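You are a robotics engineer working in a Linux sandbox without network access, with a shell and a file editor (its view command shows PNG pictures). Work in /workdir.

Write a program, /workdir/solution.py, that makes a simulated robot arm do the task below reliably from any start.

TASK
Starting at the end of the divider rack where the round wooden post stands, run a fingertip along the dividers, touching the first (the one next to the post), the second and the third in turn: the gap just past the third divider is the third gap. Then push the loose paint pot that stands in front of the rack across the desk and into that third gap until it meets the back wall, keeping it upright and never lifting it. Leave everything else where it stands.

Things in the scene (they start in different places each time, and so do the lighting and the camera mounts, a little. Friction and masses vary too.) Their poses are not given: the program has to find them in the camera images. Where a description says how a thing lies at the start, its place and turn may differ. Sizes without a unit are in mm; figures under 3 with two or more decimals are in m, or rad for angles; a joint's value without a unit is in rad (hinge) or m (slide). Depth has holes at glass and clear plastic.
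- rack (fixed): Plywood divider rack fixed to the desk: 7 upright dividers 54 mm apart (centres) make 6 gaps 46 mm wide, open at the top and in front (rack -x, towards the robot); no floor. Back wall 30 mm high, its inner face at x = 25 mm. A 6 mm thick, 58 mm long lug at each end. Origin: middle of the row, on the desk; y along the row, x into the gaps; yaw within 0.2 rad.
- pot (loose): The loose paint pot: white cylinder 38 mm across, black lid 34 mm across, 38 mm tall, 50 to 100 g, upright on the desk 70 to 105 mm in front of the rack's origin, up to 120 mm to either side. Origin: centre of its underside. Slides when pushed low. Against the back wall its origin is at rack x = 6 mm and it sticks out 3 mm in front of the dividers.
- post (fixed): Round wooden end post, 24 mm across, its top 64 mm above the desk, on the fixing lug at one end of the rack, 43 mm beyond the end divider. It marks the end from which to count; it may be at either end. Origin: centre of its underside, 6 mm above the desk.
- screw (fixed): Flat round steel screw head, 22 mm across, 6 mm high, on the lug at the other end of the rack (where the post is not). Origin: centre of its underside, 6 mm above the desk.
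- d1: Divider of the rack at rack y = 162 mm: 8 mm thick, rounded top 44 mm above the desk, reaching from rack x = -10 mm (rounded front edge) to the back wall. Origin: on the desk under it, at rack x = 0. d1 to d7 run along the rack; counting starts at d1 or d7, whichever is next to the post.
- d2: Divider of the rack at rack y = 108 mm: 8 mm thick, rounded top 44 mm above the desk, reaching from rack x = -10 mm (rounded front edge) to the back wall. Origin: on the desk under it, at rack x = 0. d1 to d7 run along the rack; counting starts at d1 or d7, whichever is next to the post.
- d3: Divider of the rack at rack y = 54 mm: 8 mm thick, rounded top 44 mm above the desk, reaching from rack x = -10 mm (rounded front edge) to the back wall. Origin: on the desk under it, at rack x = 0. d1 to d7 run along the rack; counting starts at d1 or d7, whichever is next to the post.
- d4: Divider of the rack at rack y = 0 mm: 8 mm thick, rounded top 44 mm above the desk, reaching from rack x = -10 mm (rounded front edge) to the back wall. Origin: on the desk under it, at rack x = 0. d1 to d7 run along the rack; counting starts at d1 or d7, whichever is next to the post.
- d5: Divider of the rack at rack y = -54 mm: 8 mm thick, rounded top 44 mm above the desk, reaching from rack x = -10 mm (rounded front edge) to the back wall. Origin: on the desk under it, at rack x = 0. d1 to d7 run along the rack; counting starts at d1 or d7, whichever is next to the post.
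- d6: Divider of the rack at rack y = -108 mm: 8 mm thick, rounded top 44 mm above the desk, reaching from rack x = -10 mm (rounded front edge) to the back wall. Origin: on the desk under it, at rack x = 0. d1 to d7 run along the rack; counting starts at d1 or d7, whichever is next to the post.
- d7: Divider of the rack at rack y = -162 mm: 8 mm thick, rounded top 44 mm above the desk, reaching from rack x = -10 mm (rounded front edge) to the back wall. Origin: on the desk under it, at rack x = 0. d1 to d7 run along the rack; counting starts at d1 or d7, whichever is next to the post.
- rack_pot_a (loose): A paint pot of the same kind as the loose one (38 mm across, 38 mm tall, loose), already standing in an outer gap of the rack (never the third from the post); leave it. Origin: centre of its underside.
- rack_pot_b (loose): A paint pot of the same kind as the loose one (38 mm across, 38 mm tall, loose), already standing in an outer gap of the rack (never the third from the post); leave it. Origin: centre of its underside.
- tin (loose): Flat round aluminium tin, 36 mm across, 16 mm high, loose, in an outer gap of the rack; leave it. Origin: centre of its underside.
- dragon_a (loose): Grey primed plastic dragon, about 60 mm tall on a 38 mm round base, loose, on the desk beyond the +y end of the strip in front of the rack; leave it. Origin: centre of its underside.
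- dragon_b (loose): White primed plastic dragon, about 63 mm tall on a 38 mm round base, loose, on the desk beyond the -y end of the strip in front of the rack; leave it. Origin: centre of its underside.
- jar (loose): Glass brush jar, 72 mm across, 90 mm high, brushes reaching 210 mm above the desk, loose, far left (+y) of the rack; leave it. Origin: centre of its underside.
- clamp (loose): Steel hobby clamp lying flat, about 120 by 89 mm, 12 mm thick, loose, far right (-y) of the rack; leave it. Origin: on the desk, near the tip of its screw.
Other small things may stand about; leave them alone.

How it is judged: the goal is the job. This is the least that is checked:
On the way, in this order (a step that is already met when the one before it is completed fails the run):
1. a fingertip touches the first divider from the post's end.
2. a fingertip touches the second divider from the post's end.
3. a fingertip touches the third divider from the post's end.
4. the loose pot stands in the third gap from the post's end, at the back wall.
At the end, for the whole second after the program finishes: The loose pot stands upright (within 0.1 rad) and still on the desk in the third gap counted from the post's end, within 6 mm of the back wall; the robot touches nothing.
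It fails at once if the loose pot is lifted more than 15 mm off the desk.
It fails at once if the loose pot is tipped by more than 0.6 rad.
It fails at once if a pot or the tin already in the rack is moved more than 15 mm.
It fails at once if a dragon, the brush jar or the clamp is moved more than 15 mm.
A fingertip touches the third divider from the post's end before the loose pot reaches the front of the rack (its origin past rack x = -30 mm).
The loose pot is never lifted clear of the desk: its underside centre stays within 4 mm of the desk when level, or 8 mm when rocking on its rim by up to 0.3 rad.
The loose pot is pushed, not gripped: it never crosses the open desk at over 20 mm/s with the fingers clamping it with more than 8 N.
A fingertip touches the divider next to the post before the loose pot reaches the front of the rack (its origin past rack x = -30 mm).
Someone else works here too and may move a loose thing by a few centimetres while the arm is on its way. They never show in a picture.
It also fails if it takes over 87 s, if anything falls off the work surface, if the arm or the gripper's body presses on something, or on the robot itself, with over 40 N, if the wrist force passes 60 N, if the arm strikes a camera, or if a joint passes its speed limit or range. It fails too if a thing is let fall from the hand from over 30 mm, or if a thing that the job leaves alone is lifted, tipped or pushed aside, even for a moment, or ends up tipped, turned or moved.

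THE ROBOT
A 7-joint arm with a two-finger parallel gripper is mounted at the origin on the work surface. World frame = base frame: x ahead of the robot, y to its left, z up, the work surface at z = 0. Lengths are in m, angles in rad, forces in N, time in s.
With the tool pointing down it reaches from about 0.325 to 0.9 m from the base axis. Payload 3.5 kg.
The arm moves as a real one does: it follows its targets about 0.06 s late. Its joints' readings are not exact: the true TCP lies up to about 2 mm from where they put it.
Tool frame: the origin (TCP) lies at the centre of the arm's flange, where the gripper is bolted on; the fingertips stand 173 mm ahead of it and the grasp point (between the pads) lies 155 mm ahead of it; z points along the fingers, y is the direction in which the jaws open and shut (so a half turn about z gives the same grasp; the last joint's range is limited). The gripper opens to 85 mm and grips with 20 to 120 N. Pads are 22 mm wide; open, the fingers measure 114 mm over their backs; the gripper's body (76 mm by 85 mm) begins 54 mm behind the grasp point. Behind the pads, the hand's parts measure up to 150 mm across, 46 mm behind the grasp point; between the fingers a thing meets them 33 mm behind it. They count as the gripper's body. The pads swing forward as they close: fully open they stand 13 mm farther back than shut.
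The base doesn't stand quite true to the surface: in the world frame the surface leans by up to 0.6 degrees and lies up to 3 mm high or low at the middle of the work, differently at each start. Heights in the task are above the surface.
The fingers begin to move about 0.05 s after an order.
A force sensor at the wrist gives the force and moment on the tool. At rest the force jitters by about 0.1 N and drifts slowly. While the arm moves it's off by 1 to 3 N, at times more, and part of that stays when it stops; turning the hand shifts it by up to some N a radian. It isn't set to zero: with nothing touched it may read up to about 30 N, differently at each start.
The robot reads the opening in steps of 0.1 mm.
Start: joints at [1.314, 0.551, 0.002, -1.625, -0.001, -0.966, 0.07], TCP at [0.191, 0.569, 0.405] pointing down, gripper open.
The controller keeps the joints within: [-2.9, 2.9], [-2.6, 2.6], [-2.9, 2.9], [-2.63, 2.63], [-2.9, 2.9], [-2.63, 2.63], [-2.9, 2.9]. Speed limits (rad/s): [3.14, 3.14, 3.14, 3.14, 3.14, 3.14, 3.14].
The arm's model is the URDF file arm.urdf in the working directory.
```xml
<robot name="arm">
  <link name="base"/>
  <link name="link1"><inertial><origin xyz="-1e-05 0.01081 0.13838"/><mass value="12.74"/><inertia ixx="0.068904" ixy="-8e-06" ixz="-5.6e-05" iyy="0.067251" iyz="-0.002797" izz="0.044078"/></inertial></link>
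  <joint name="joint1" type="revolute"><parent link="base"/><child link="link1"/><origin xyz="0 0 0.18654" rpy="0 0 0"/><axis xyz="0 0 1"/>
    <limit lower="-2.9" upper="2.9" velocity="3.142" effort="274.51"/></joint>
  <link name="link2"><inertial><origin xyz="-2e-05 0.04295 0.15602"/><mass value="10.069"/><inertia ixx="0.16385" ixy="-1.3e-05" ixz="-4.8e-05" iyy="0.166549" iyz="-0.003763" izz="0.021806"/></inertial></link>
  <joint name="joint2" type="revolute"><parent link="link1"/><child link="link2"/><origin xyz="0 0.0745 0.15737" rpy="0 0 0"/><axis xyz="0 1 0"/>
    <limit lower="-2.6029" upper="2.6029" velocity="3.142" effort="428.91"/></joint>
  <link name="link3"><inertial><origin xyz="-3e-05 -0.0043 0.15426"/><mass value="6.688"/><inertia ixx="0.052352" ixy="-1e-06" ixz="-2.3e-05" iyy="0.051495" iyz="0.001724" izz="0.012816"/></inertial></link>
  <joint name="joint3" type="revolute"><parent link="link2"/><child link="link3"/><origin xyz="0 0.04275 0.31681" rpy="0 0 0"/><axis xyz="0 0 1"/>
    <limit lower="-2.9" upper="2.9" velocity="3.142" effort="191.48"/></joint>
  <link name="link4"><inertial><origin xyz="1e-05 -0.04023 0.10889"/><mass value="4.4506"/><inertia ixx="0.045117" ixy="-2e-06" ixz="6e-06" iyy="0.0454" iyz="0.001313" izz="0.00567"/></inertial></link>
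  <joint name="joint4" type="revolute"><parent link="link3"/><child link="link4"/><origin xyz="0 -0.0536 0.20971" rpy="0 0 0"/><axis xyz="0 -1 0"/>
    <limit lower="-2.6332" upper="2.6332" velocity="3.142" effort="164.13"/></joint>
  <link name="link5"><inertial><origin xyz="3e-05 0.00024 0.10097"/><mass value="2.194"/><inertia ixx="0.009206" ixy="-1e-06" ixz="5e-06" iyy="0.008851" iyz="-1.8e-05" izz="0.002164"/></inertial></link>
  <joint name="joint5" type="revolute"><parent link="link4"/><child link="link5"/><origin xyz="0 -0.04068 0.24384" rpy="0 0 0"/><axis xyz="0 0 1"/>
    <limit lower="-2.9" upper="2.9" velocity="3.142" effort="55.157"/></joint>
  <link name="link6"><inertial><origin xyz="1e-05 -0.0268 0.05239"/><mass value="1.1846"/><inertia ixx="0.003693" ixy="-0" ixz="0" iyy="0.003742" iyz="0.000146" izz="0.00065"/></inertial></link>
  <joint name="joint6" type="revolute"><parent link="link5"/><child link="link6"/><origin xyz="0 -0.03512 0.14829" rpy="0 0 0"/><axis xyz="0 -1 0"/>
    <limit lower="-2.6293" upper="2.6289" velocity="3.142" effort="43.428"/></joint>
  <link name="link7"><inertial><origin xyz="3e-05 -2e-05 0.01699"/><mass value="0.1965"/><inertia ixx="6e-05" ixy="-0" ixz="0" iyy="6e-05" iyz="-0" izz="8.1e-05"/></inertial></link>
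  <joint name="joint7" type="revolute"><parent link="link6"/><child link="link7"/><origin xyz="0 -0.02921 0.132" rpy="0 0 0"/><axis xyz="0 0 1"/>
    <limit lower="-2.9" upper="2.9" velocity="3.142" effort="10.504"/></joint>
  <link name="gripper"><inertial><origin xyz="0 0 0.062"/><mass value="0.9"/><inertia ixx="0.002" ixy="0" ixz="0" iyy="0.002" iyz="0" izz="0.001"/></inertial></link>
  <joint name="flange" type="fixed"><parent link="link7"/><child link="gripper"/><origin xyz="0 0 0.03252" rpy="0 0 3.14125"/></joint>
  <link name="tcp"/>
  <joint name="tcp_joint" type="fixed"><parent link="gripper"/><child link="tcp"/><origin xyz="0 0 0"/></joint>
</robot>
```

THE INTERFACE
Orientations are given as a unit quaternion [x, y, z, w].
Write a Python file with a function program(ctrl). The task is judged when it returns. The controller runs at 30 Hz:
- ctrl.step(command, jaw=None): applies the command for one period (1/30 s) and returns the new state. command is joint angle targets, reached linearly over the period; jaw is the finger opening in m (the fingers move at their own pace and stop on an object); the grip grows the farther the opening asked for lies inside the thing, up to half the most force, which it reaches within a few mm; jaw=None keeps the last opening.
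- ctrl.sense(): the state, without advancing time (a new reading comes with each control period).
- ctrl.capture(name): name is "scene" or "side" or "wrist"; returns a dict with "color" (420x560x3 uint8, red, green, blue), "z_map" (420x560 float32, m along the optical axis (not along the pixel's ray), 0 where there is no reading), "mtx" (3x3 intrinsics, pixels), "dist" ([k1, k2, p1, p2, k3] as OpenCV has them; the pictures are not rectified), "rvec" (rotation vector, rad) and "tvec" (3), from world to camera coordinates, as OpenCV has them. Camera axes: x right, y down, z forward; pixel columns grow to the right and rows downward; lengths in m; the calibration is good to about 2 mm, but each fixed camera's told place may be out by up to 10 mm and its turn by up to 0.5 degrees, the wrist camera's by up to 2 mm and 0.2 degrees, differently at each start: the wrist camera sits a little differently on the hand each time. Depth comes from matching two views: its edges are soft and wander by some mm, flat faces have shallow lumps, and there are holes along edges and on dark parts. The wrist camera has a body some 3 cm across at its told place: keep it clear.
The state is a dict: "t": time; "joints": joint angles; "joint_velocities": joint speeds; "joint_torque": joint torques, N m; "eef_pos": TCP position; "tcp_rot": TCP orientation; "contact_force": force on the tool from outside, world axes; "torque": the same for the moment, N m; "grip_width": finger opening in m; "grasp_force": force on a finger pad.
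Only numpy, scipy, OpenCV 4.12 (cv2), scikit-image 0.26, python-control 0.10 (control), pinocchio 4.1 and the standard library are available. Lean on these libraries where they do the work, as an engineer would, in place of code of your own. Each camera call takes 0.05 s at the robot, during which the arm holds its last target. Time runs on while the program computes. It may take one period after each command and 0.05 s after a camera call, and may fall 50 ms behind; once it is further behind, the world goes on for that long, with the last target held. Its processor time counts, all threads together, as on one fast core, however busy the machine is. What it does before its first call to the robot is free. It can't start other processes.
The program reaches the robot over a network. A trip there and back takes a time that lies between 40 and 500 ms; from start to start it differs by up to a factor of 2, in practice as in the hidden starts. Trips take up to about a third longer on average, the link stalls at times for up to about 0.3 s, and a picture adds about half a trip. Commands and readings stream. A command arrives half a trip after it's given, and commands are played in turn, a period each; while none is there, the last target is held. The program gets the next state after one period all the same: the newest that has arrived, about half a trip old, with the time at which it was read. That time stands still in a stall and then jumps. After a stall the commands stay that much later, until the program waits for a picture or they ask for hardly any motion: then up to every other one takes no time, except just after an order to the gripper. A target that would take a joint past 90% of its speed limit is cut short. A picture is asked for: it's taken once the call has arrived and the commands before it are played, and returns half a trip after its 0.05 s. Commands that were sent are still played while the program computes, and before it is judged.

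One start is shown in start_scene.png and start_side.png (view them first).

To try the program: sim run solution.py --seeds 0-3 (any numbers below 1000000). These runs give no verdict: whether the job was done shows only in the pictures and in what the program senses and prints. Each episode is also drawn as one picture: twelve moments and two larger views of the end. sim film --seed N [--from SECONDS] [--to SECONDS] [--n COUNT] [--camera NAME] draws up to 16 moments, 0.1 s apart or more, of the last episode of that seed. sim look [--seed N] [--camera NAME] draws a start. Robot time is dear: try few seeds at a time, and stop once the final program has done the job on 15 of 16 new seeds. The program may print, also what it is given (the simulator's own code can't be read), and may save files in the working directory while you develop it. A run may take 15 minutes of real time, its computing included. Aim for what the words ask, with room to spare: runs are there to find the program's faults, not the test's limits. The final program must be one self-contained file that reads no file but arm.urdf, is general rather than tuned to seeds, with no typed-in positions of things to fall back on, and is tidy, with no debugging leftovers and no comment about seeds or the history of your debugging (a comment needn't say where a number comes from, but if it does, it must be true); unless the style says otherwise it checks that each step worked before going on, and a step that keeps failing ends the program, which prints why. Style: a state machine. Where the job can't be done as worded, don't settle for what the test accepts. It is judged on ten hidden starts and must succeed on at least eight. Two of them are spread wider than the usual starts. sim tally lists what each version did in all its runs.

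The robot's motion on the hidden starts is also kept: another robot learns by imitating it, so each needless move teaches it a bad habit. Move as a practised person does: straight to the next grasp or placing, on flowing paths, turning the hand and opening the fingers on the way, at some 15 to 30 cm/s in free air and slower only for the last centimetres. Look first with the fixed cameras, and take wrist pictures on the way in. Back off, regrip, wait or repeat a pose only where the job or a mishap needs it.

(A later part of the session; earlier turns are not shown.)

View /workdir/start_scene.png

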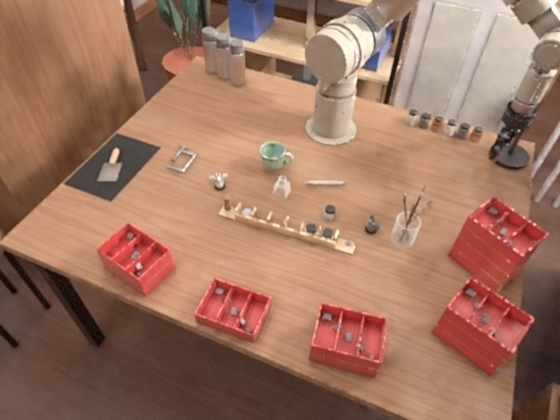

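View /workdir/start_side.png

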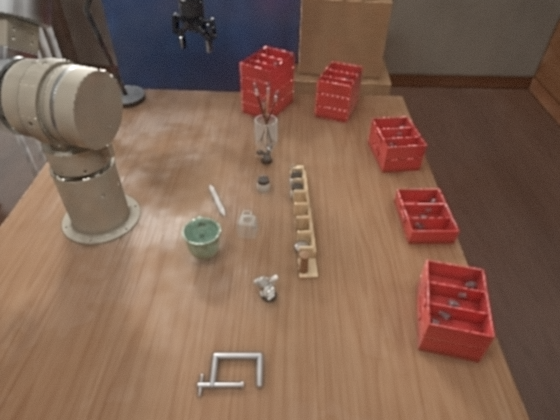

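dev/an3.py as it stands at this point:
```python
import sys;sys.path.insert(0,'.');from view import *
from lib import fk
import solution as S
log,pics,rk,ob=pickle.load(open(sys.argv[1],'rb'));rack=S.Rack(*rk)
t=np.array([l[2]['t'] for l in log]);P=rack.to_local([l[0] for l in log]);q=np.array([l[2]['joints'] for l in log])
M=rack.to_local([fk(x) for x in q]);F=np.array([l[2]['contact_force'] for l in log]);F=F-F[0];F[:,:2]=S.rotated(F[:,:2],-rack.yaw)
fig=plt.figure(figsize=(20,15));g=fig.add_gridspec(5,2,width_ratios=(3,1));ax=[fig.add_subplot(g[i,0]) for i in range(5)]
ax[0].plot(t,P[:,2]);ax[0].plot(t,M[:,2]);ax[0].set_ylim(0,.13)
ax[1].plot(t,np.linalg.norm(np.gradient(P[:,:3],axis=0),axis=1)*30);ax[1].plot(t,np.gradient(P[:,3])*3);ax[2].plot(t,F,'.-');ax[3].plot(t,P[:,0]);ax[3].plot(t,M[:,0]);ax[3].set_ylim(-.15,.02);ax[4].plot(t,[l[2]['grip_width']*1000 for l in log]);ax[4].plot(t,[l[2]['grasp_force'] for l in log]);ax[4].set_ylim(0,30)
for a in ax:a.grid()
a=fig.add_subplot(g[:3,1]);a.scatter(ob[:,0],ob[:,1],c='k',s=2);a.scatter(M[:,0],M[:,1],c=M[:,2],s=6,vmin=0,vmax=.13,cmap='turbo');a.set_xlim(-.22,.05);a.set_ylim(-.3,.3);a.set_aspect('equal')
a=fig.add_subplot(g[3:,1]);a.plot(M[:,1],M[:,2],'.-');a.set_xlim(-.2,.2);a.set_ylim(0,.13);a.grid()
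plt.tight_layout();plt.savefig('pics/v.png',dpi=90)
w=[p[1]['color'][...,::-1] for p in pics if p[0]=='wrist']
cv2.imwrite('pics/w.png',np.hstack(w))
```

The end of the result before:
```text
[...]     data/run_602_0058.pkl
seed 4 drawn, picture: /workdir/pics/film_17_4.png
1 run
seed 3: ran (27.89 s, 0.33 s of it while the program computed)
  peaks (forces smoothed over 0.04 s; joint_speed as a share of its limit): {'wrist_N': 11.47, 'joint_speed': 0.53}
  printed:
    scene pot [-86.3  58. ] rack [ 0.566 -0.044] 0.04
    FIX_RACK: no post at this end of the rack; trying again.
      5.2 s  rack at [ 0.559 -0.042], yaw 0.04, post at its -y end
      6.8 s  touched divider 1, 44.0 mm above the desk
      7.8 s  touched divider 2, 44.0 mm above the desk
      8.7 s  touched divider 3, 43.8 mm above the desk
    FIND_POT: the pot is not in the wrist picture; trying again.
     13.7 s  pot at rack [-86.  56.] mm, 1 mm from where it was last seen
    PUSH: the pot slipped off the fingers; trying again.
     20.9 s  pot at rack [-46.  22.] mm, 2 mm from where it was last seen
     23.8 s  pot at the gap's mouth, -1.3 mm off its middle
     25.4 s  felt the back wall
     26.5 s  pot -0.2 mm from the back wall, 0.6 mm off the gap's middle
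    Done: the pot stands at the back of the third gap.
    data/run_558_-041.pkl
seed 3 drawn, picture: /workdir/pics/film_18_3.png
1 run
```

```bash
cd /workdir; python dev/an3.py data/run_506_0028.pkl; sim film --seed 3 --from 13.5 --to 26.5 --n 16 --camera wrist
```

View /workdir/pics/v.png

View /workdir/pics/film_16_7.png

```bash
cd /workdir; cat solution.py; ls pics
```

```text
picture: /workdir/pics/part_2_3.png
```

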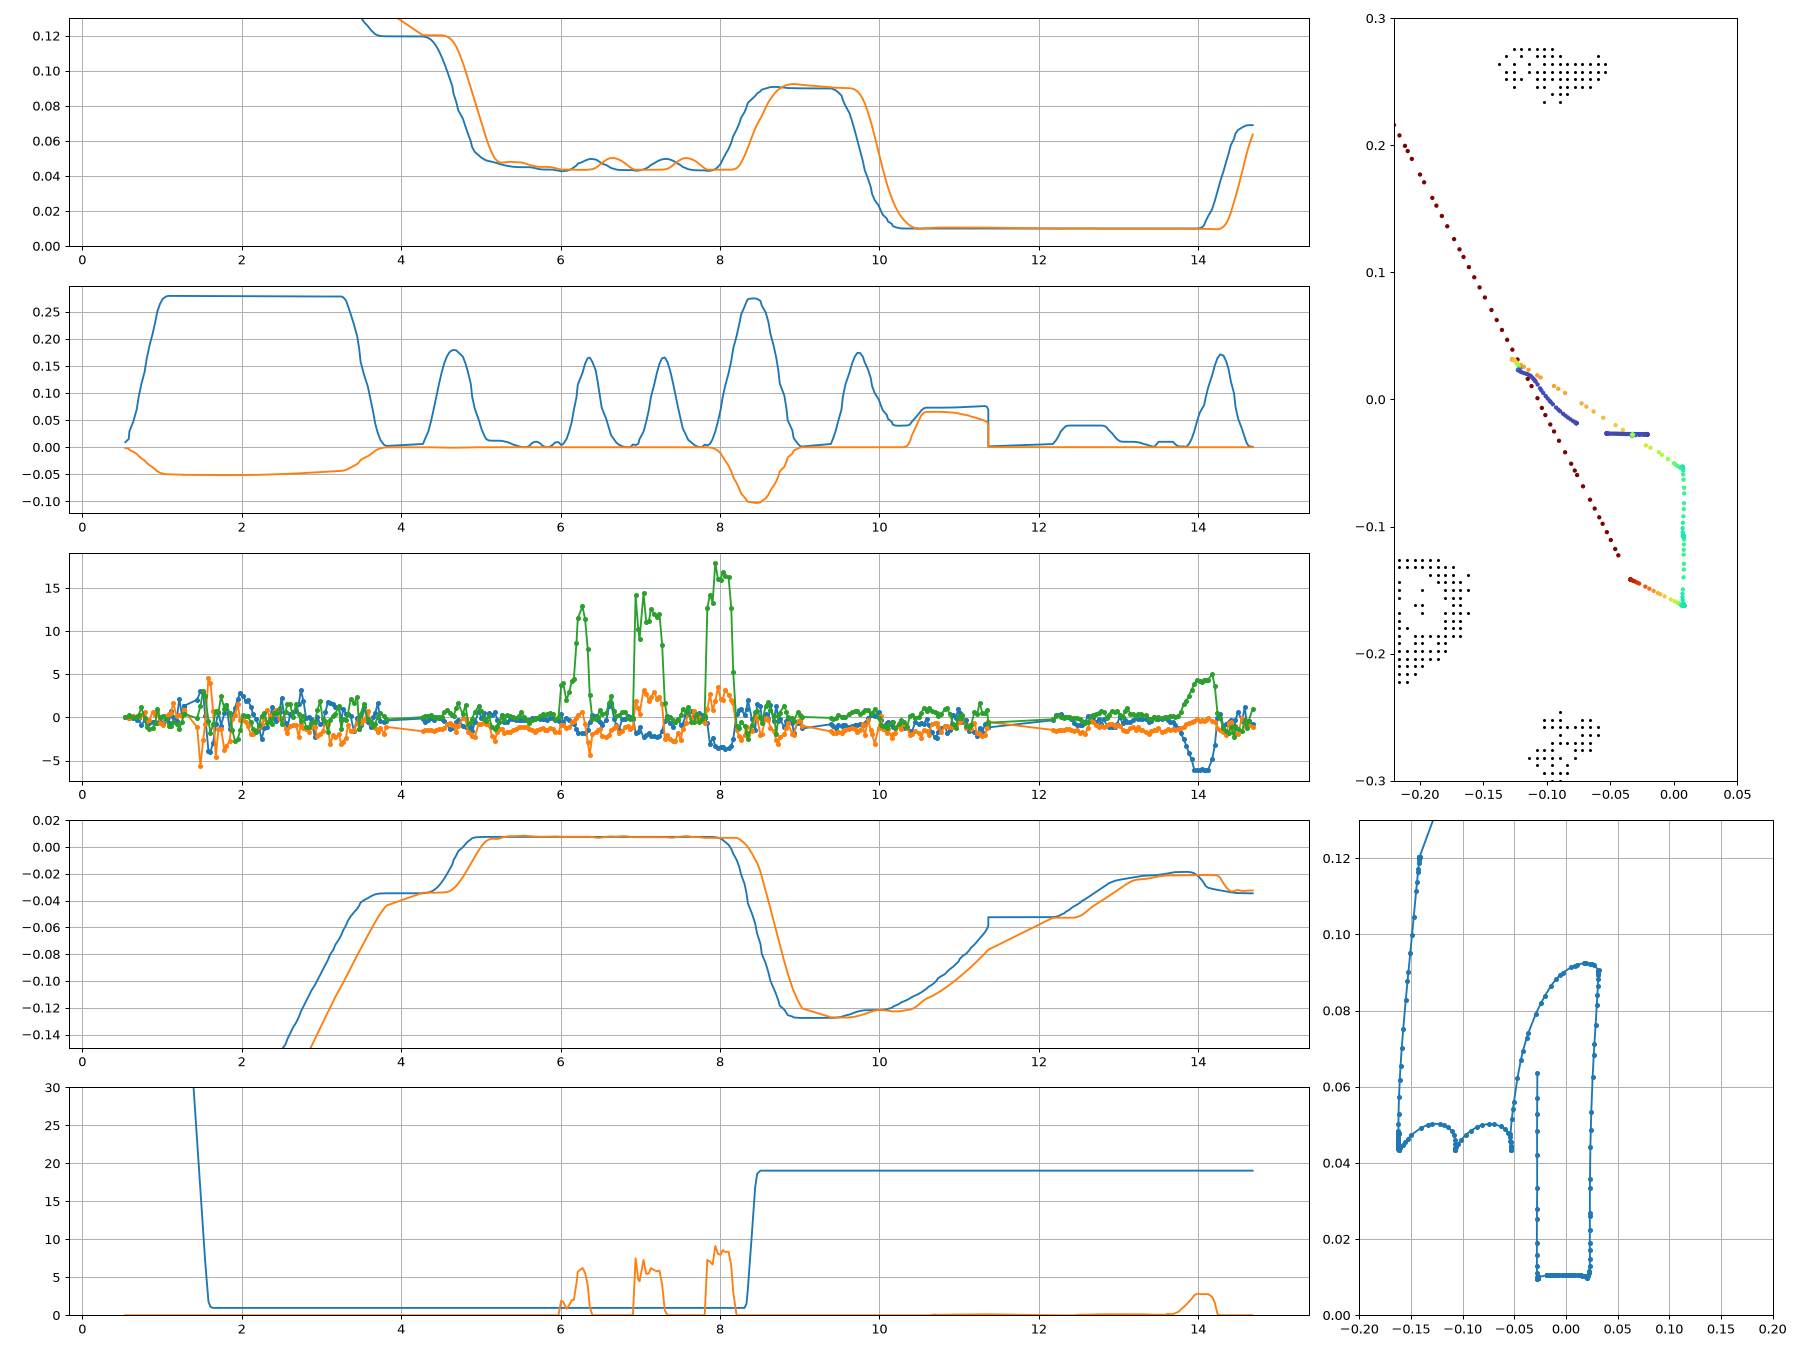

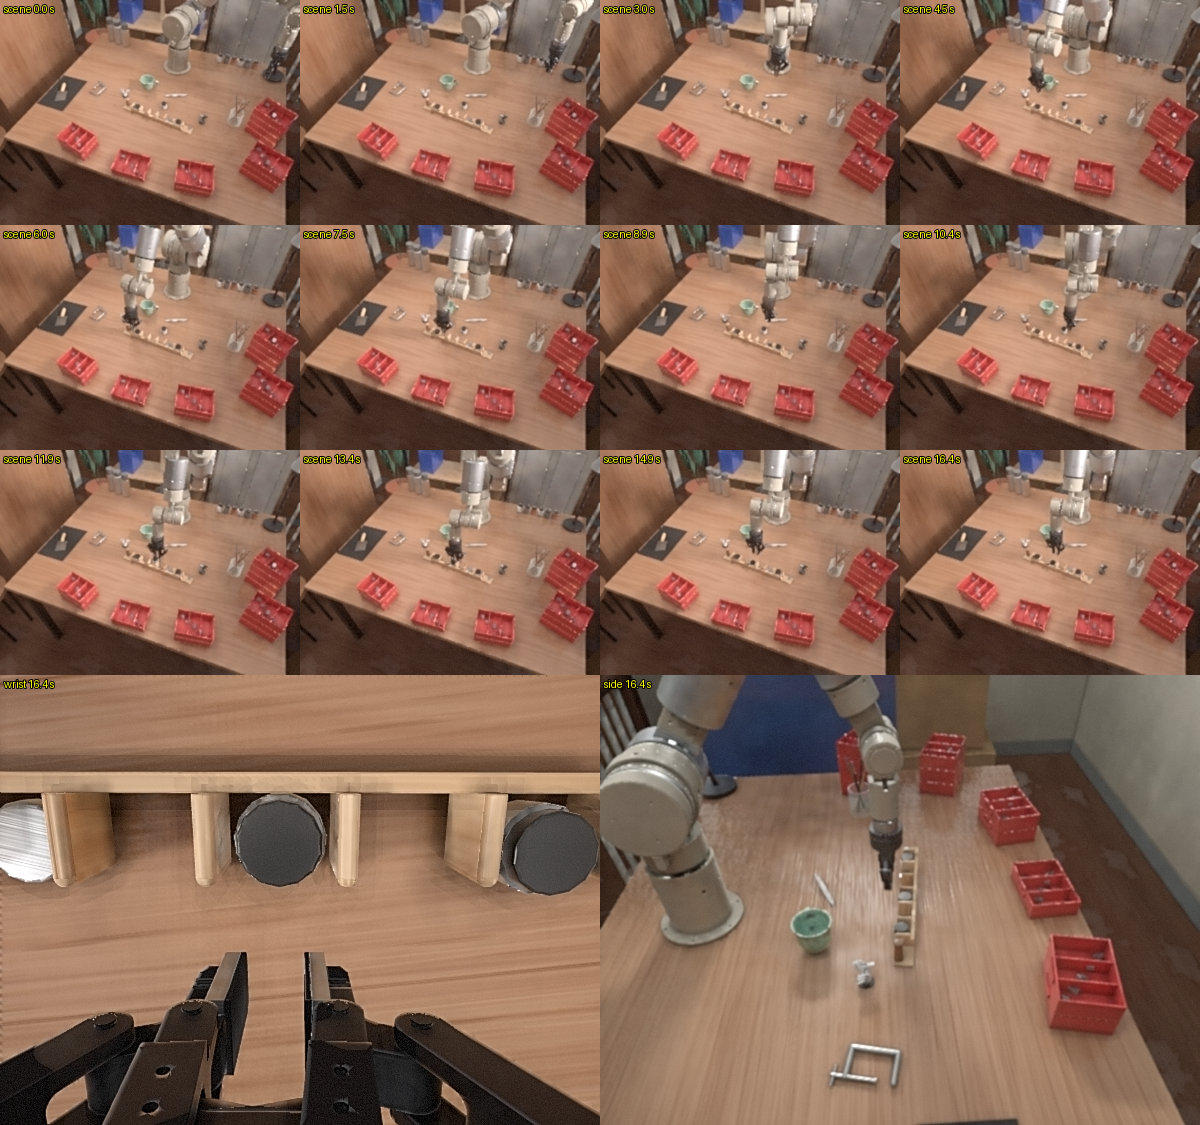

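```text
"""Count three dividers with a fingertip, then push the paint pot into the third gap.

The job runs as a state machine (class Job). A pose is (x, y, z, heading) of the
point between the fingertips, with the tool pointing down; the heading is the
direction of the tool's x axis, which is the side the wrist camera sits on and
the side that pushes. Rack coordinates measure z from the desk. Units: m, rad, N, s.
"""
from collections import Counter, deque
from dataclasses import dataclass, replace
from enum import Enum, auto
from itertools import product

import cv2
import numpy as np
import pinocchio as pin
from scipy import ndimage
from scipy.spatial.distance import cdist

# Rack and pot, in rack coordinates.
PITCH = 0.054
END_DIVIDER_Y = 3 * PITCH
DIVIDER_TOP = 0.044
DIVIDER_MID_X = 0.0075
RACK_FRONT_X = -0.013           # pots standing in the rack stick out this far
WALL_MID_X = 0.029
WALL_TOP = 0.030
POST_Y = 0.205
POST_TOP = 0.064
POST_RADIUS = 0.012
POT_RADIUS = 0.019
LID_RADIUS = 0.017
POT_TOP = 0.038
SEATED_X = 0.006                # pot centre when it stands against the back wall
GATE_X = -0.025                 # pot centre when it is lined up in front of the gap
BRUSH_TOP = 0.215
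GLASS_TOP = 0.070               # assumed for things that give no depth

# Robot.
DT = 1 / 30
TIP_LENGTH = 0.173
PAD_HALF_WIDTH = 0.011
JOINT_LIMITS = np.array([2.9, 2.6, 2.9, 2.63, 2.9, 2.63, 2.9]) - 0.03
MIN_REACH = 0.345
# Boxes round the nearly shut hand: (centre x, half x, half y, underside above the tips).
HAND_BOXES = np.array([
    (0.000, 0.012, 0.024, 0.000),   # fingertips
    (0.000, 0.016, 0.044, 0.042),   # knuckles
    (0.000, 0.018, 0.053, 0.055),   # links, widening upwards
    (0.000, 0.020, 0.061, 0.068),
    (0.000, 0.020, 0.070, 0.080),
    (0.000, 0.040, 0.045, 0.072),   # body
    (0.015, 0.070, 0.055, 0.120),   # camera and wrist
])

# Motion.
FREE_SPEED = 0.28
NEAR_SPEED = 0.18
PUSH_SPEED = 0.08
MEET_SPEED = 0.04
CREEP_SPEED = 0.010
ACCELERATION = 0.7
TURN_RATE = 1.3
TURN_LEVER = 0.05               # m of path that one radian of turning counts for
HOP_HEIGHT = 0.008
HOVER_HEIGHT = 0.090
HOVER_BEHIND = 0.045
DESCENT_BEHIND = 0.040

# Pushing: the pot nests between the front edges of the slightly parted pads.
SHUT_JAW = 0.001
PUSH_JAW = 0.019
PUSH_HEIGHT = 0.010
NEST_DEPTH = PAD_HALF_WIDTH + np.sqrt(POT_RADIUS ** 2 - (PUSH_JAW / 2) ** 2)
MIN_TURN_RADIUS = 0.022
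CRAB = 0.2                      # the hand turns ahead of the pot's route by up to this

# Feeling for a surface.
PAD_TOUCH_FORCE = 1.2
WRIST_TOUCH_FORCE = 4.5
PAD_BUMP_FORCE = 4.0
WRIST_BUMP_FORCE = 14.0
OVERTRAVEL = 0.005
# How far a creeping target may run ahead of the readings; the hand is stiffest end-on.
LEAD_DOWN = 0.0015
LEAD_AHEAD = 0.0025

MAX_TRIES = 3
TIME_BUDGET = 72.0


class State(Enum):
    SURVEY = auto()
    FIX_RACK = auto()
    COUNT = auto()
    FIND_POT = auto()
    PUSH = auto()
    SEAT = auto()
    CHECK = auto()
    DONE = auto()


class Setback(Exception):
    """A step did not work; `resume` is the state to try again from, None to give up."""

    def __init__(self, reason, resume=None):
        super().__init__(reason)
        self.resume = resume


# ---------------------------------------------------------------- geometry

def unit(heading):
    heading = np.asarray(heading)
    return np.stack([np.cos(heading), np.sin(heading)], axis=-1)


def rotated(xy, angle):
    c, s = np.cos(angle), np.sin(angle)
    x, y = xy[..., 0], xy[..., 1]
    return np.stack([c * x - s * y, s * x + c * y], axis=-1)


def shifted(pose, ahead=0.0, up=0.0):
    return pose + np.r_[ahead * unit(pose[3]), up, 0.0]


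def bezier(controls, count=60):
    """Points along the cubic Bezier curves with control points [..., 4, dim]."""
    t = np.linspace(0, 1, count)[:, None]
    return np.hstack([(1 - t) ** 3, 3 * t * (1 - t) ** 2, 3 * t * t * (1 - t), t ** 3]) @ np.array(controls)


def rounded(poses, radii):
    """The polyline through `poses`, each inner corner cut from its radius away."""
    pieces = [poses[0][None]]
    for before, corner, after, radius in zip(poses, poses[1:], poses[2:], radii):
        a, b = (leg * min(0.5, radius / max(np.linalg.norm(leg[:3]), 1e-6))
                for leg in (before - corner, after - corner))
        pieces.append(bezier([corner + a, corner + a / 3, corner + b / 3, corner + b], 20))
    return np.vstack(pieces + [poses[-1][None]])


@dataclass
class Rack:
    """The rack's frame. `desk` holds (a, b, c) of the desk plane z = a x + b y + c."""
    origin: np.ndarray
    yaw: float
    desk: np.ndarray
    side: int = 1               # the sign of rack y at the post's end

    def divider_y(self, number):
        return self.side * (END_DIVIDER_Y - (number - 1) * PITCH)

    @property
    def gap_y(self):
        return (self.divider_y(3) + self.divider_y(4)) / 2

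    def to_world(self, local):
        """Points or poses from rack to world coordinates."""
        world = np.array(local, float)
        world[..., :2] = self.origin + rotated(world[..., :2], self.yaw)
        world[..., 2] += world[..., :2] @ self.desk[:2] + self.desk[2]
        world[..., 3:] += self.yaw
        return world

    def to_local(self, world):
        local = np.array(world, float)
        local[..., 2] -= local[..., :2] @ self.desk[:2] + self.desk[2]
        local[..., :2] = rotated(local[..., :2] - self.origin, -self.yaw)
        local[..., 3:] -= self.yaw
        return local


# -------------------------------------------------------------- perception

class View:
    """A depth picture as world points, with the desk plane fitted to them."""

    def __init__(self, picture, stride=1):
        self.picture = picture
        rows, cols = picture["z_map"].shape
        pixels = np.stack(np.meshgrid(np.arange(0, cols, stride), np.arange(0, rows, stride)), axis=-1)
        normal = cv2.undistortPoints(pixels.reshape(-1, 1, 2).astype(float),
                                     np.asarray(picture["mtx"]), np.asarray(picture["dist"]))
        rotation = cv2.Rodrigues(np.asarray(picture["rvec"], float))[0]
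        self.eye = -np.ravel(picture["tvec"]) @ rotation
        self.rays = np.dstack([normal.reshape(pixels.shape), np.ones(pixels.shape[:2])]) @ rotation
        depth = picture["z_map"][::stride, ::stride]
        self.valid = depth > 0
        self.grid = self.eye + self.rays * depth[..., None]
        self.points = self.grid[self.valid]

    def fit_desk(self):
        p = self.points[::7]
        p = p[(p[:, 0] > 0.25) & (p[:, 0] < 0.8) & (abs(p[:, 1]) < 0.6) & (abs(p[:, 2]) < 0.035)]
        if len(p) < 300:
            raise Setback("the desk is not in the picture")
        terms = np.c_[p[:, :2], np.ones(len(p))]
        plane = np.array([0.0, 0.0, np.median(p[:, 2])])
        for band in (0.015, 0.007, 0.004, 0.003):
            near = abs(p[:, 2] - terms @ plane) < band
            plane = np.linalg.lstsq(terms[near], p[near, 2], rcond=None)[0]
        return plane

    def covered_by(self, corners):
        """Mask of the pixels that the convex hull of the world points `corners` covers."""
        pic = self.picture
        pixels = cv2.projectPoints(corners, *(np.asarray(pic[k], float) for k in ("rvec", "tvec", "mtx", "dist")))[0]
        mask = np.zeros(pic["z_map"].shape, np.uint8)
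        return cv2.fillConvexPoly(mask, cv2.convexHull(np.int32(np.round(pixels))), 1) > 0


class HeightMap:
    """The highest point seen in each cell of a grid; -inf where nothing was seen."""

    def __init__(self, points, low, high, cell):
        self.cell = cell
        axes = [np.arange(a, b, cell) for a, b in zip(low, high)]
        self.xy = np.stack(np.meshgrid(*axes, indexing="ij"), axis=-1)
        self.top = np.full(self.xy.shape[:2], -np.inf)
        index = np.round((points[:, :2] - low) / cell).astype(int)
        inside = ((index >= 0) & (index < self.top.shape)).all(axis=1)
        np.maximum.at(self.top, tuple(index[inside].T), points[inside, 2])

    def offsets(self, half_x, half_y):
        """The xy offsets of the cells of a template."""
        nx, ny = int(half_x / self.cell), int(half_y / self.cell)
        return np.moveaxis(np.mgrid[-nx:nx + 1, -ny:ny + 1], 0, -1) * self.cell

    @staticmethod
    def match(layer, template):
        return cv2.filter2D(np.float32(layer), -1, np.float32(template), borderType=cv2.BORDER_CONSTANT)

    def find_disc(self, radius, height, band, allowed):
        """Centre and quality (1 at best) of the best level disc centred in the cells `allowed`."""
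        on = abs(self.top - height) < band
        off = ~on & np.isfinite(self.top) & (self.top < 0.075)   # higher is the hand, which only hides
        distance = np.linalg.norm(self.offsets(2 * radius, 2 * radius), axis=-1)
        disc = distance <= radius
        surround = (distance > radius + 2 * self.cell) & (distance < 1.6 * radius)
        score = (self.match(on, 1.0 * disc - surround) - self.match(off, disc)) / disc.sum()
        score[~allowed] = -1
        peak = np.unravel_index(score.argmax(), score.shape)
        close = np.linalg.norm(self.xy - self.xy[peak], axis=-1) < radius / 2
        weight = np.clip(score[close] - score[peak] + 0.1, 0, None)
        return weight @ self.xy[close] / weight.sum(), score[peak]


def spot_rack(view):
    """The rack's rough pose and the post's end, from a fixed camera."""
    level = Rack(np.zeros(2), 0.0, view.fit_desk())
    heights = HeightMap(level.to_local(view.points), (0.33, -0.6), (0.85, 0.6), 0.004)
    raised = 1.0 * (heights.top > 0.018) - 2.0 * (heights.top > 0.08)
    offsets = heights.offsets(0.14, 0.25)
    best, rack = -np.inf, None
    for yaw in np.arange(-0.36, 0.361, 0.02):
        x, y = np.moveaxis(rotated(offsets, -yaw), -1, 0)
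        along = abs(y) < END_DIVIDER_Y + 0.006
        wall = abs(x - WALL_MID_X + 0.002) < 0.008
        template = np.select(
            [wall & along, wall & (abs(y) < POST_Y), (x > -0.01) & (x < WALL_MID_X) & along,
             (x > WALL_MID_X) & (x < 0.06) & along], [1.0, -1.0, 0.3, -1.0])
        score = heights.match(raised, np.maximum(template, 0)) - heights.match(abs(raised), np.maximum(-template, 0))
        score /= template[template > 0].sum()
        if score.max() > best:
            best = score.max()
            rack = replace(level, origin=heights.xy.reshape(-1, 2)[score.argmax()], yaw=yaw)
    if best < 0.35:
        return None
    local = rack.to_local(view.points)
    tall = local[(local[:, 2] > 0.04) & (local[:, 2] < 0.075), :2]
    votes = {side: np.sum(np.linalg.norm(tall - (0, side * POST_Y), axis=1) < 0.02) for side in (1, -1)}
    return replace(rack, side=max(votes, key=votes.get))


def fit_rack(view, rough):
    """The rack's exact pose from a wrist picture of the post's end, None if no post is there."""
    rack = replace(rough, desk=view.fit_desk())
    post = np.array([0.0, rack.side * POST_Y])
    heights = HeightMap(rack.to_local(view.points), post - 0.09, post + 0.09, 0.0015)
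    seen, quality = heights.find_disc(POST_RADIUS - 0.001, POST_TOP, 0.005, np.linalg.norm(heights.xy - post, axis=-1) < 0.065)
    if quality < 0.5:
        return None
    rack.origin = rack.origin + rotated(seen - post, rack.yaw)

    # Line the dividers' crests and the wall's top up with where they belong.
    height = rack.to_local(view.grid)[..., 2]
    level = ndimage.maximum_filter(height, 3) - ndimage.minimum_filter(height, 3) < 0.005
    crests = view.grid[view.valid & (abs(height - DIVIDER_TOP) < 0.0025)]
    wall = view.grid[view.valid & level & (abs(height - WALL_TOP) < 0.002)]
    for band in (0.012, 0.009, 0.006, 0.006):
        c, w = rack.to_local(crests), rack.to_local(wall)
        c_error = c[:, 1] - np.clip(np.round(c[:, 1] / PITCH), -3, 3) * PITCH
        w_error = w[:, 0] - WALL_MID_X
        on_c = (abs(c_error) < band) & (abs(c[:, 0] - DIVIDER_MID_X) < 0.012 + band)
        on_w = (abs(w_error) < band) & (abs(w[:, 1]) < END_DIVIDER_Y)
        if min(on_c.sum(), on_w.sum()) < 100:
            return None
        terms = np.vstack([np.c_[0 * c_error, 1 + 0 * c_error, c[:, 0]][on_c],
                           np.c_[1 + 0 * w_error, 0 * w_error, -w[:, 1]][on_w]])
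        step = np.linalg.lstsq(terms, np.r_[c_error[on_c], w_error[on_w]], rcond=None)[0]
        rack.origin = rack.origin + rotated(step[:2], rack.yaw)
        rack.yaw += step[2]
    return rack


def find_pot(view, rack, close_up=True):
    """The loose pot's centre in rack xy, by its level lid; None if it is not seen upright."""
    # From afar the depth is blurred, which rounds the lid off and lowers it.
    cell, top, band, needed = (0.0015, POT_TOP, 0.003, 0.55) if close_up else (0.004, POT_TOP - 0.004, 0.012, 0.2)
    heights = HeightMap(rack.to_local(view.points), (-0.22, -0.23), (0.05, 0.23), cell)
    x, y = heights.xy[..., 0], heights.xy[..., 1]
    allowed = (x < RACK_FRONT_X - 0.015) & (abs(y) < 0.195)
    if close_up:
        allowed |= (x < SEATED_X + 0.008) & (abs(y - rack.gap_y) < PITCH / 2)
    centre, quality = heights.find_disc(LID_RADIUS, top, band, allowed)
    return centre if quality > needed else None


def map_clutter(view, rack, pot, hand):
    """Everything but the rack and the loose pot, as columns (x, y, top) in rack coordinates."""
    boxes = [((-0.018, 0.040), (-0.24, 0.24), (0, DIVIDER_TOP + 0.004)),
             ((-0.018, 0.018), rack.side * POST_Y + np.array([-0.018, 0.018]), (0, POST_TOP + 0.004)),
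             (*(pot[:, None] + [-0.025, 0.025]), (0, POT_TOP + 0.004))]
    other = ~np.any([view.covered_by(rack.to_world(list(product(*box)))) for box in boxes], axis=0)

    local = rack.to_local(view.grid)
    height = np.where(view.valid, local[..., 2], 0)
    raised = (height > 0.025) | (cv2.medianBlur(np.float32(height), 5) > 0.011)
    solid = local[view.valid & other & raised & (height < BRUSH_TOP + 0.01)]
    rays = view.rays[ndimage.binary_opening(~view.valid, np.ones((5, 5))) & other]
    desk_z = rack.to_world(np.zeros(3))[2]
    glass = rack.to_local(view.eye + rays * (desk_z - view.eye[2]) / rays[:, 2:])
    glass[:, 2] = GLASS_TOP

    heights = HeightMap(np.vstack([solid, glass]), (-0.45, -0.6), (0.15, 0.7), 0.006)
    world = rack.to_world(np.dstack([heights.xy, np.zeros_like(heights.top)]))[..., :2]
    heights.top[(np.linalg.norm(world, axis=-1) < 0.2) | (np.linalg.norm(world - hand[:2], axis=-1) < 0.11)] = -np.inf
    # Thin brushes show only in part, so tall things are taken to be taller and wider.
    heights.top[ndimage.binary_dilation(heights.top > 0.11, iterations=4)] = BRUSH_TOP
    return np.dstack([heights.xy, heights.top])[np.isfinite(heights.top)]


# ---------------------------------------------------------------- planning

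def rack_columns(rack):
    """The rack's front, with the third gap left open, and the post, as columns (x, y, top)."""
    front = [(RACK_FRONT_X, y, DIVIDER_TOP) for y in np.arange(-0.19, 0.191, 0.005) if abs(y - rack.gap_y) > 0.028]
    post = [(x, rack.side * POST_Y + y, POST_TOP) for x, y in POST_RADIUS * unit(np.arange(8) * np.pi / 4)]
< truncated lines 350-455 >
...])
    tangent = ndimage.gaussian_filter1d(np.gradient(poses, ds, axis=0), min(0.1 * len(s), 20), axis=0, mode="nearest")
    bend = np.linalg.norm(np.gradient(tangent[:, :3], ds, axis=0), axis=1)
    speed = np.min([np.interp(s, along, np.broadcast_to(speeds, len(path))),
                    np.sqrt(ACCELERATION / (bend + 1e-6)),
                    TURN_RATE / (abs(tangent[:, 3]) + 1e-6)], axis=0)
    speed[[0, -1]] = 0
    gain = 2 * ACCELERATION * s
    squared = np.minimum.accumulate(speed ** 2 - gain) + gain
    squared = np.minimum.accumulate((squared + gain)[::-1])[::-1] - gain
    speed = np.sqrt(np.maximum(squared, 1e-12))
    times = np.r_[0, np.cumsum(2 * ds / (speed[1:] + speed[:-1]))]
    clock = np.arange(-DT, times[-1] + 3 * DT, DT)
    samples = np.column_stack([np.interp(clock, times, column) for column in poses.T])
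    return ndimage.uniform_filter1d(samples, 5, axis=0, mode="nearest")


# --------------------------------------------------------------------- arm

class Arm:
    """Moves the fingertips along paths in world coordinates and feels for contact."""

    def __init__(self, ctrl):
        self.ctrl = ctrl
        self.model = pin.buildModelFromUrdf("arm.urdf")
        self.data = self.model.createData()
        self.tcp = self.model.getFrameId("tcp")
        self.state = ctrl.sense()
        self.joints = np.array(self.state["joints"], float)
        self.target = self.reading()
        self.forces = deque([np.array(self.state["contact_force"])], maxlen=7)

    def reading(self):
        """The fingertips' pose by the newest joint readings."""
        pin.framesForwardKinematics(self.model, self.data, np.array(self.state["joints"], float))
        frame = self.data.oMf[self.tcp]
        return np.r_[frame.translation + TIP_LENGTH * frame.rotation[:, 2],
                     np.arctan2(frame.rotation[1, 0], frame.rotation[0, 0])]

    def solve(self, pose):
        """Joint angles for `pose`; joint 3 stays put, which keeps the elbow up."""
        c, s = unit(pose[3])
        rotation = np.array([[c, s, 0], [s, -c, 0], [0, 0, -1]])
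        joints, moving = self.joints.copy(), [0, 1, 3, 4, 5, 6]
        for _ in range(20):
            jacobian = pin.computeFrameJacobian(self.model, self.data, joints, self.tcp, pin.LOCAL_WORLD_ALIGNED)
            frame = pin.updateFramePlacement(self.model, self.data, self.tcp)
            error = np.r_[pose[:3] + (0, 0, TIP_LENGTH) - frame.translation, pin.log3(rotation @ frame.rotation.T)]
            if abs(error).max() < 1e-6 and (abs(joints) < JOINT_LIMITS).all():
                return joints
            joints[moving] += np.linalg.solve(jacobian[:, moving], error)
        raise Setback("a pose is out of the arm's reach")

    def step(self, pose, jaw=None):
        self.joints, self.target = self.solve(pose), pose
        self.state = self.ctrl.step(self.joints, jaw)
        self.forces.append(np.array(self.state["contact_force"]))

    def newest_forces(self):
        """The last two wrist readings: a single one may be a spike."""
        return np.array(self.forces)[-2:]

    def look(self, camera, stride=1):
        picture = self.ctrl.capture(camera)
        self.state = self.ctrl.sense()
        return View(picture, stride)

    def follow(self, path, speeds, jaw=None):
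        """Follow `path`, setting the jaw once the fingers are clear of where it starts."""
        for pose in timed(path, speeds):
            self.step(pose, jaw if np.linalg.norm(pose[:3] - path[0, :3]) > 0.015 else None)

    def follow_unless_blocked(self, path, speeds):
        """Follow `path`; on a bump, go back to before it and return False."""
        rest = np.array(self.state["contact_force"])
        poses = timed(path, speeds)
        for i, pose in enumerate(poses):
            self.step(pose)
            change = np.linalg.norm(self.newest_forces() - rest, axis=1).min()
            if self.state["grasp_force"] > PAD_BUMP_FORCE or change > WRIST_BUMP_FORCE:
                stuck = np.linalg.norm(poses[:i + 1, :3] - self.reading()[:3], axis=1).argmin()
                self.follow(np.vstack([pose, poses[max(stuck - 4, 0):i + 1][::-1]]), PUSH_SPEED)
                return False
        return True

    def feel(self, path, speeds, direction, doubt, lead):
        """Follow `path`, then creep on along `direction` until something pushes back.

        The surface is expected no more than `doubt` before the path's end. Returns how far
        past that end it was met, or None if it was not where expected. The readings arrive
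        late, so the creeping target is kept within `lead` of them, which bounds the force.
        """
        end, poses, depth = path[-1], list(timed(path, speeds)), 0.0
        rest, near = np.array(self.state["contact_force"]), False
        deadline = self.state["t"] + len(poses) * DT + 5.0
        while self.state["t"] < deadline:
            offset = self.reading()[:3] - end[:3]
            reached = offset @ direction
            if not near and reached > -doubt and np.linalg.norm(offset) < doubt + 0.004:
                rest, near = np.median(self.forces, axis=0), True
            pushback = ((rest - self.newest_forces()) @ direction).min()
            if near and (self.state["grasp_force"] > PAD_TOUCH_FORCE or pushback > WRIST_TOUCH_FORCE):
                return reached
            if pushback > WRIST_BUMP_FORCE or (near and reached > OVERTRAVEL):
                return None
            if not poses:
                depth = np.clip(reached + lead, depth, depth + CREEP_SPEED * DT)
            self.step(poses.pop(0) if poses else end + np.r_[depth * direction, 0])
        return None


# ----------------------------------------------------------- state machine

class Job:
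    def __init__(self, ctrl):
        self.arm = Arm(ctrl)
        self.rack = None
        self.pot = None             # rack xy, as last seen
        self.clutter = None
        self.route = None
        self.counted = 0
        self.crest = None           # the dividers' height as the fingertip felt it
        self.failures = Counter()

    def run(self):
        steps = {State.SURVEY: self.survey, State.FIX_RACK: self.fix_rack, State.COUNT: self.count,
                 State.FIND_POT: self.find_pot, State.PUSH: self.push, State.SEAT: self.seat,
                 State.CHECK: self.check}
        state = State.SURVEY
        while state is not State.DONE:
            try:
                state = steps[state]()
            except Setback as setback:
                self.failures[state] += 1
                if (setback.resume is None or self.failures[state] >= MAX_TRIES
                        or self.arm.state["t"] > TIME_BUDGET):
                    print(f"Giving up in {state.name}: {setback}.")
                    return
                print(f"{state.name}: {setback}; trying again.")
                state = setback.resume
        print("Done: the pot stands at the back of the third gap.")

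    def report(self, text):
        print(f"{self.arm.state['t']:5.1f} s  {text}")

    def here(self):
        return self.rack.to_local(self.arm.target)

    @property
    def obstacles(self):
        return np.vstack([self.clutter, rack_columns(self.rack)])

    def survey(self):
        """Find the rack, the pot and what is in the way with a fixed camera."""
        view = self.arm.look(("scene", "side")[self.failures[State.SURVEY] % 2])
        self.rack = spot_rack(view)
        if self.rack is None:
            raise Setback("the rack is not in the picture", State.SURVEY)
        self.pot = find_pot(view, self.rack, close_up=False)
        if self.pot is None:
            raise Setback("the pot is not in the picture", State.SURVEY)
        self.clutter = map_clutter(view, self.rack, self.pot, self.arm.target)
        # A fixed camera's desk plane includes its mounting error; z = 0 is nearer the truth.
        self.rack.desk = np.zeros(3)
        return State.FIX_RACK

    def fix_rack(self):
        """Fly in towards the post's end, shutting the fingers, and measure the rack on the way."""
        goal = np.array([-0.03, self.rack.side * 0.145, 0.12, 0.0])
        path = plan_flight(self.here(), goal, self.obstacles, self.rack)
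        self.arm.follow(self.rack.to_world(path), FREE_SPEED, SHUT_JAW)
        rack = fit_rack(self.arm.look("wrist", 2), self.rack)
        if rack is None:
            if not self.counted:
                self.rack.side *= -1
            raise Setback("no post at this end of the rack", State.FIX_RACK)
        self.rack = rack
        self.report(f"rack at {np.round(rack.origin, 3)}, yaw {rack.yaw:.2f}, post at its {'+' if rack.side > 0 else '-'}y end")
        return State.COUNT

    def count(self):
        """Bring the fingertips down on the next divider's crest until it is felt."""
        here = self.here()
        if self.crest is None:
            height, doubt, slow = DIVIDER_TOP + 0.001, 0.0045, 1.2 * CREEP_SPEED
        else:
            height, doubt, slow = self.crest - 0.0003, 0.0018, 2 * CREEP_SPEED
        goal = np.array([DIVIDER_MID_X, self.rack.divider_y(self.counted + 1), height, 0.0])
        above = shifted(goal, up=doubt)
        if here[2] > DIVIDER_TOP + 0.02:
            arc = bezier([here, (2 * here + above) / 3, shifted(above, up=0.025), above])
        else:
            lead = 0.12 * (above - here) * (1, 1, 0, 0)
            arc = bezier([here, shifted(here, up=HOP_HEIGHT) + lead, shifted(above, up=HOP_HEIGHT) - lead, above])
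        speeds = np.r_[np.full(len(arc) - 1, NEAR_SPEED), slow, slow]
        path = self.rack.to_world(np.vstack([arc, goal]))
        past = self.arm.feel(path, speeds, np.array([0, 0, -1.0]), doubt, LEAD_DOWN)
        if past is None:
            self.crest = None
            self.rise_clear(back=0.0)
            raise Setback(f"divider {self.counted + 1} was not felt", State.FIX_RACK)
        self.crest = height - past
        self.counted += 1
        self.report(f"touched divider {self.counted}, {1000 * self.crest:.1f} mm above the desk")
        return State.COUNT if self.counted < 3 else State.FIND_POT

    def find_pot(self):
        """Swing round behind the pot, parting the fingers, and see where it stands now."""
        here = self.here()
        if self.pot is None:
            goal = np.array([-0.12, 0.0, BRUSH_TOP + 0.03, 0.0])
            path = plan_flight(here, goal, self.obstacles, self.rack)
        else:
            start = plan_push(self.pot, self.rack.gap_y, self.obstacles)[0]
            goal = shifted(start, DESCENT_BEHIND - HOVER_BEHIND, HOVER_HEIGHT - PUSH_HEIGHT)
            inner = np.array([here + 0.05 * (goal - here), here + 0.6 * (goal - here)])
            inner[:, 2] = np.maximum(inner[:, 2], (HOVER_HEIGHT - 0.01, HOVER_HEIGHT + 0.005))
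            path = bezier([here, *inner, goal])
        self.arm.follow(self.rack.to_world(path), FREE_SPEED, PUSH_JAW)
        expected, self.pot = self.pot, find_pot(self.arm.look("wrist", 2), self.rack)
        if self.pot is None:
            raise Setback("the pot is not in the wrist picture", State.FIND_POT)
        if expected is None:
            return State.FIND_POT
        self.report(f"pot at rack {np.round(1000 * self.pot)} mm, "
                    f"{1000 * np.linalg.norm(self.pot - expected):.0f} mm from where it was last seen")
        self.route = plan_push(self.pot, self.rack.gap_y, self.obstacles)
        if push_clearance(self.route, self.obstacles).min() < 0.002:
            raise Setback("there is no room to push the pot to the gap")
        return State.PUSH

    def push(self):
        """Come down behind the pot and steer it to the gap's mouth; see that it came along."""
        here, low, meet = self.here(), self.route[0], self.route[1]
        over = shifted(low, up=POT_TOP + 0.02 - PUSH_HEIGHT)
        descent = rounded([here, over, low, meet], (0.015, 0.010))
        speeds = np.r_[np.interp(descent[:, 2], (PUSH_HEIGHT, POT_TOP + 0.01), (MEET_SPEED, NEAR_SPEED)),
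                       np.full(len(self.route) - 2, PUSH_SPEED)]
        if not self.arm.follow_unless_blocked(self.rack.to_world(np.vstack([descent, self.route[2:]])), speeds):
            self.rise_clear()
            raise Setback("the hand met something on its way", State.FIND_POT)
        self.pot = find_pot(self.arm.look("wrist", 2), self.rack)
        nest = shifted(self.here(), NEST_DEPTH)[:2]
        if self.pot is None or np.linalg.norm(self.pot - nest) > 0.007:
            self.rise_clear()
            raise Setback("the pot slipped off the fingers", State.FIND_POT)
        self.report(f"pot at the gap's mouth, {1000 * (self.pot[1] - self.rack.gap_y):.1f} mm off its middle")
        return State.SEAT

    def seat(self):
        """Push the pot straight in until the back wall is felt."""
        here, doubt = self.here(), 0.004
        goal = here + (max(SEATED_X - self.pot[0], 0) + 0.0015, self.rack.gap_y - self.pot[1], 0, 0)
        near = shifted(goal, -min(doubt, goal[0] - here[0]))
        run = (near[0] - here[0]) / 4
        path = np.vstack([bezier([here, shifted(here, run), shifted(near, -3 * run), near]), goal])
        speeds = np.r_[np.full(len(path) - 2, MEET_SPEED), CREEP_SPEED, CREEP_SPEED]
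        past = self.arm.feel(self.rack.to_world(path), speeds, np.r_[unit(self.rack.yaw), 0], doubt, LEAD_AHEAD)
        self.pot = np.array([SEATED_X, self.rack.gap_y])
        if past is None:
            self.rise_clear()
            raise Setback("the back wall was not felt", State.FIND_POT)
        self.report("felt the back wall")
        return State.CHECK

    def check(self):
        """Draw the hand away and see that the pot stands upright at the wall."""
        self.rise_clear()
        self.pot = find_pot(self.arm.look("wrist", 2), self.rack)
        if self.pot is None:
            raise Setback("the pot is not seen upright", State.FIND_POT)
        short, aside = SEATED_X - self.pot[0], self.pot[1] - self.rack.gap_y
        self.report(f"pot {1000 * short:.1f} mm from the back wall, {1000 * aside:.1f} mm off the gap's middle")
        if short > 0.003 or abs(aside) > 0.008:
            raise Setback("the pot is not at the back wall", State.FIND_POT)
        return State.DONE

    def rise_clear(self, back=0.012):
        """Back away from what is in front of the fingers, curving up above the rack."""
        here = self.here()
        corner = shifted(here, -back)
        top = shifted(corner, -back / 3, max(POST_TOP + 0.005 - here[2], 0.005))
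        self.arm.follow(self.rack.to_world(rounded([here, corner, top], [0.006])), NEAR_SPEED)


def program(ctrl):
    Job(ctrl).run()
film_12_2.png
film_12_3.png
film_12_4.png
film_12_5.png
film_16_6.png
film_16_7.png
film_16_8.png
film_16_9.png
film_17_4.png
film_18_3.png
film_7_1.png
film_8_1.png
look_1.png
look_2.png
look_3.png
look_4.png
part_0_4.png
part_1_5.png
part_2_3.png
v.png
w.png
```

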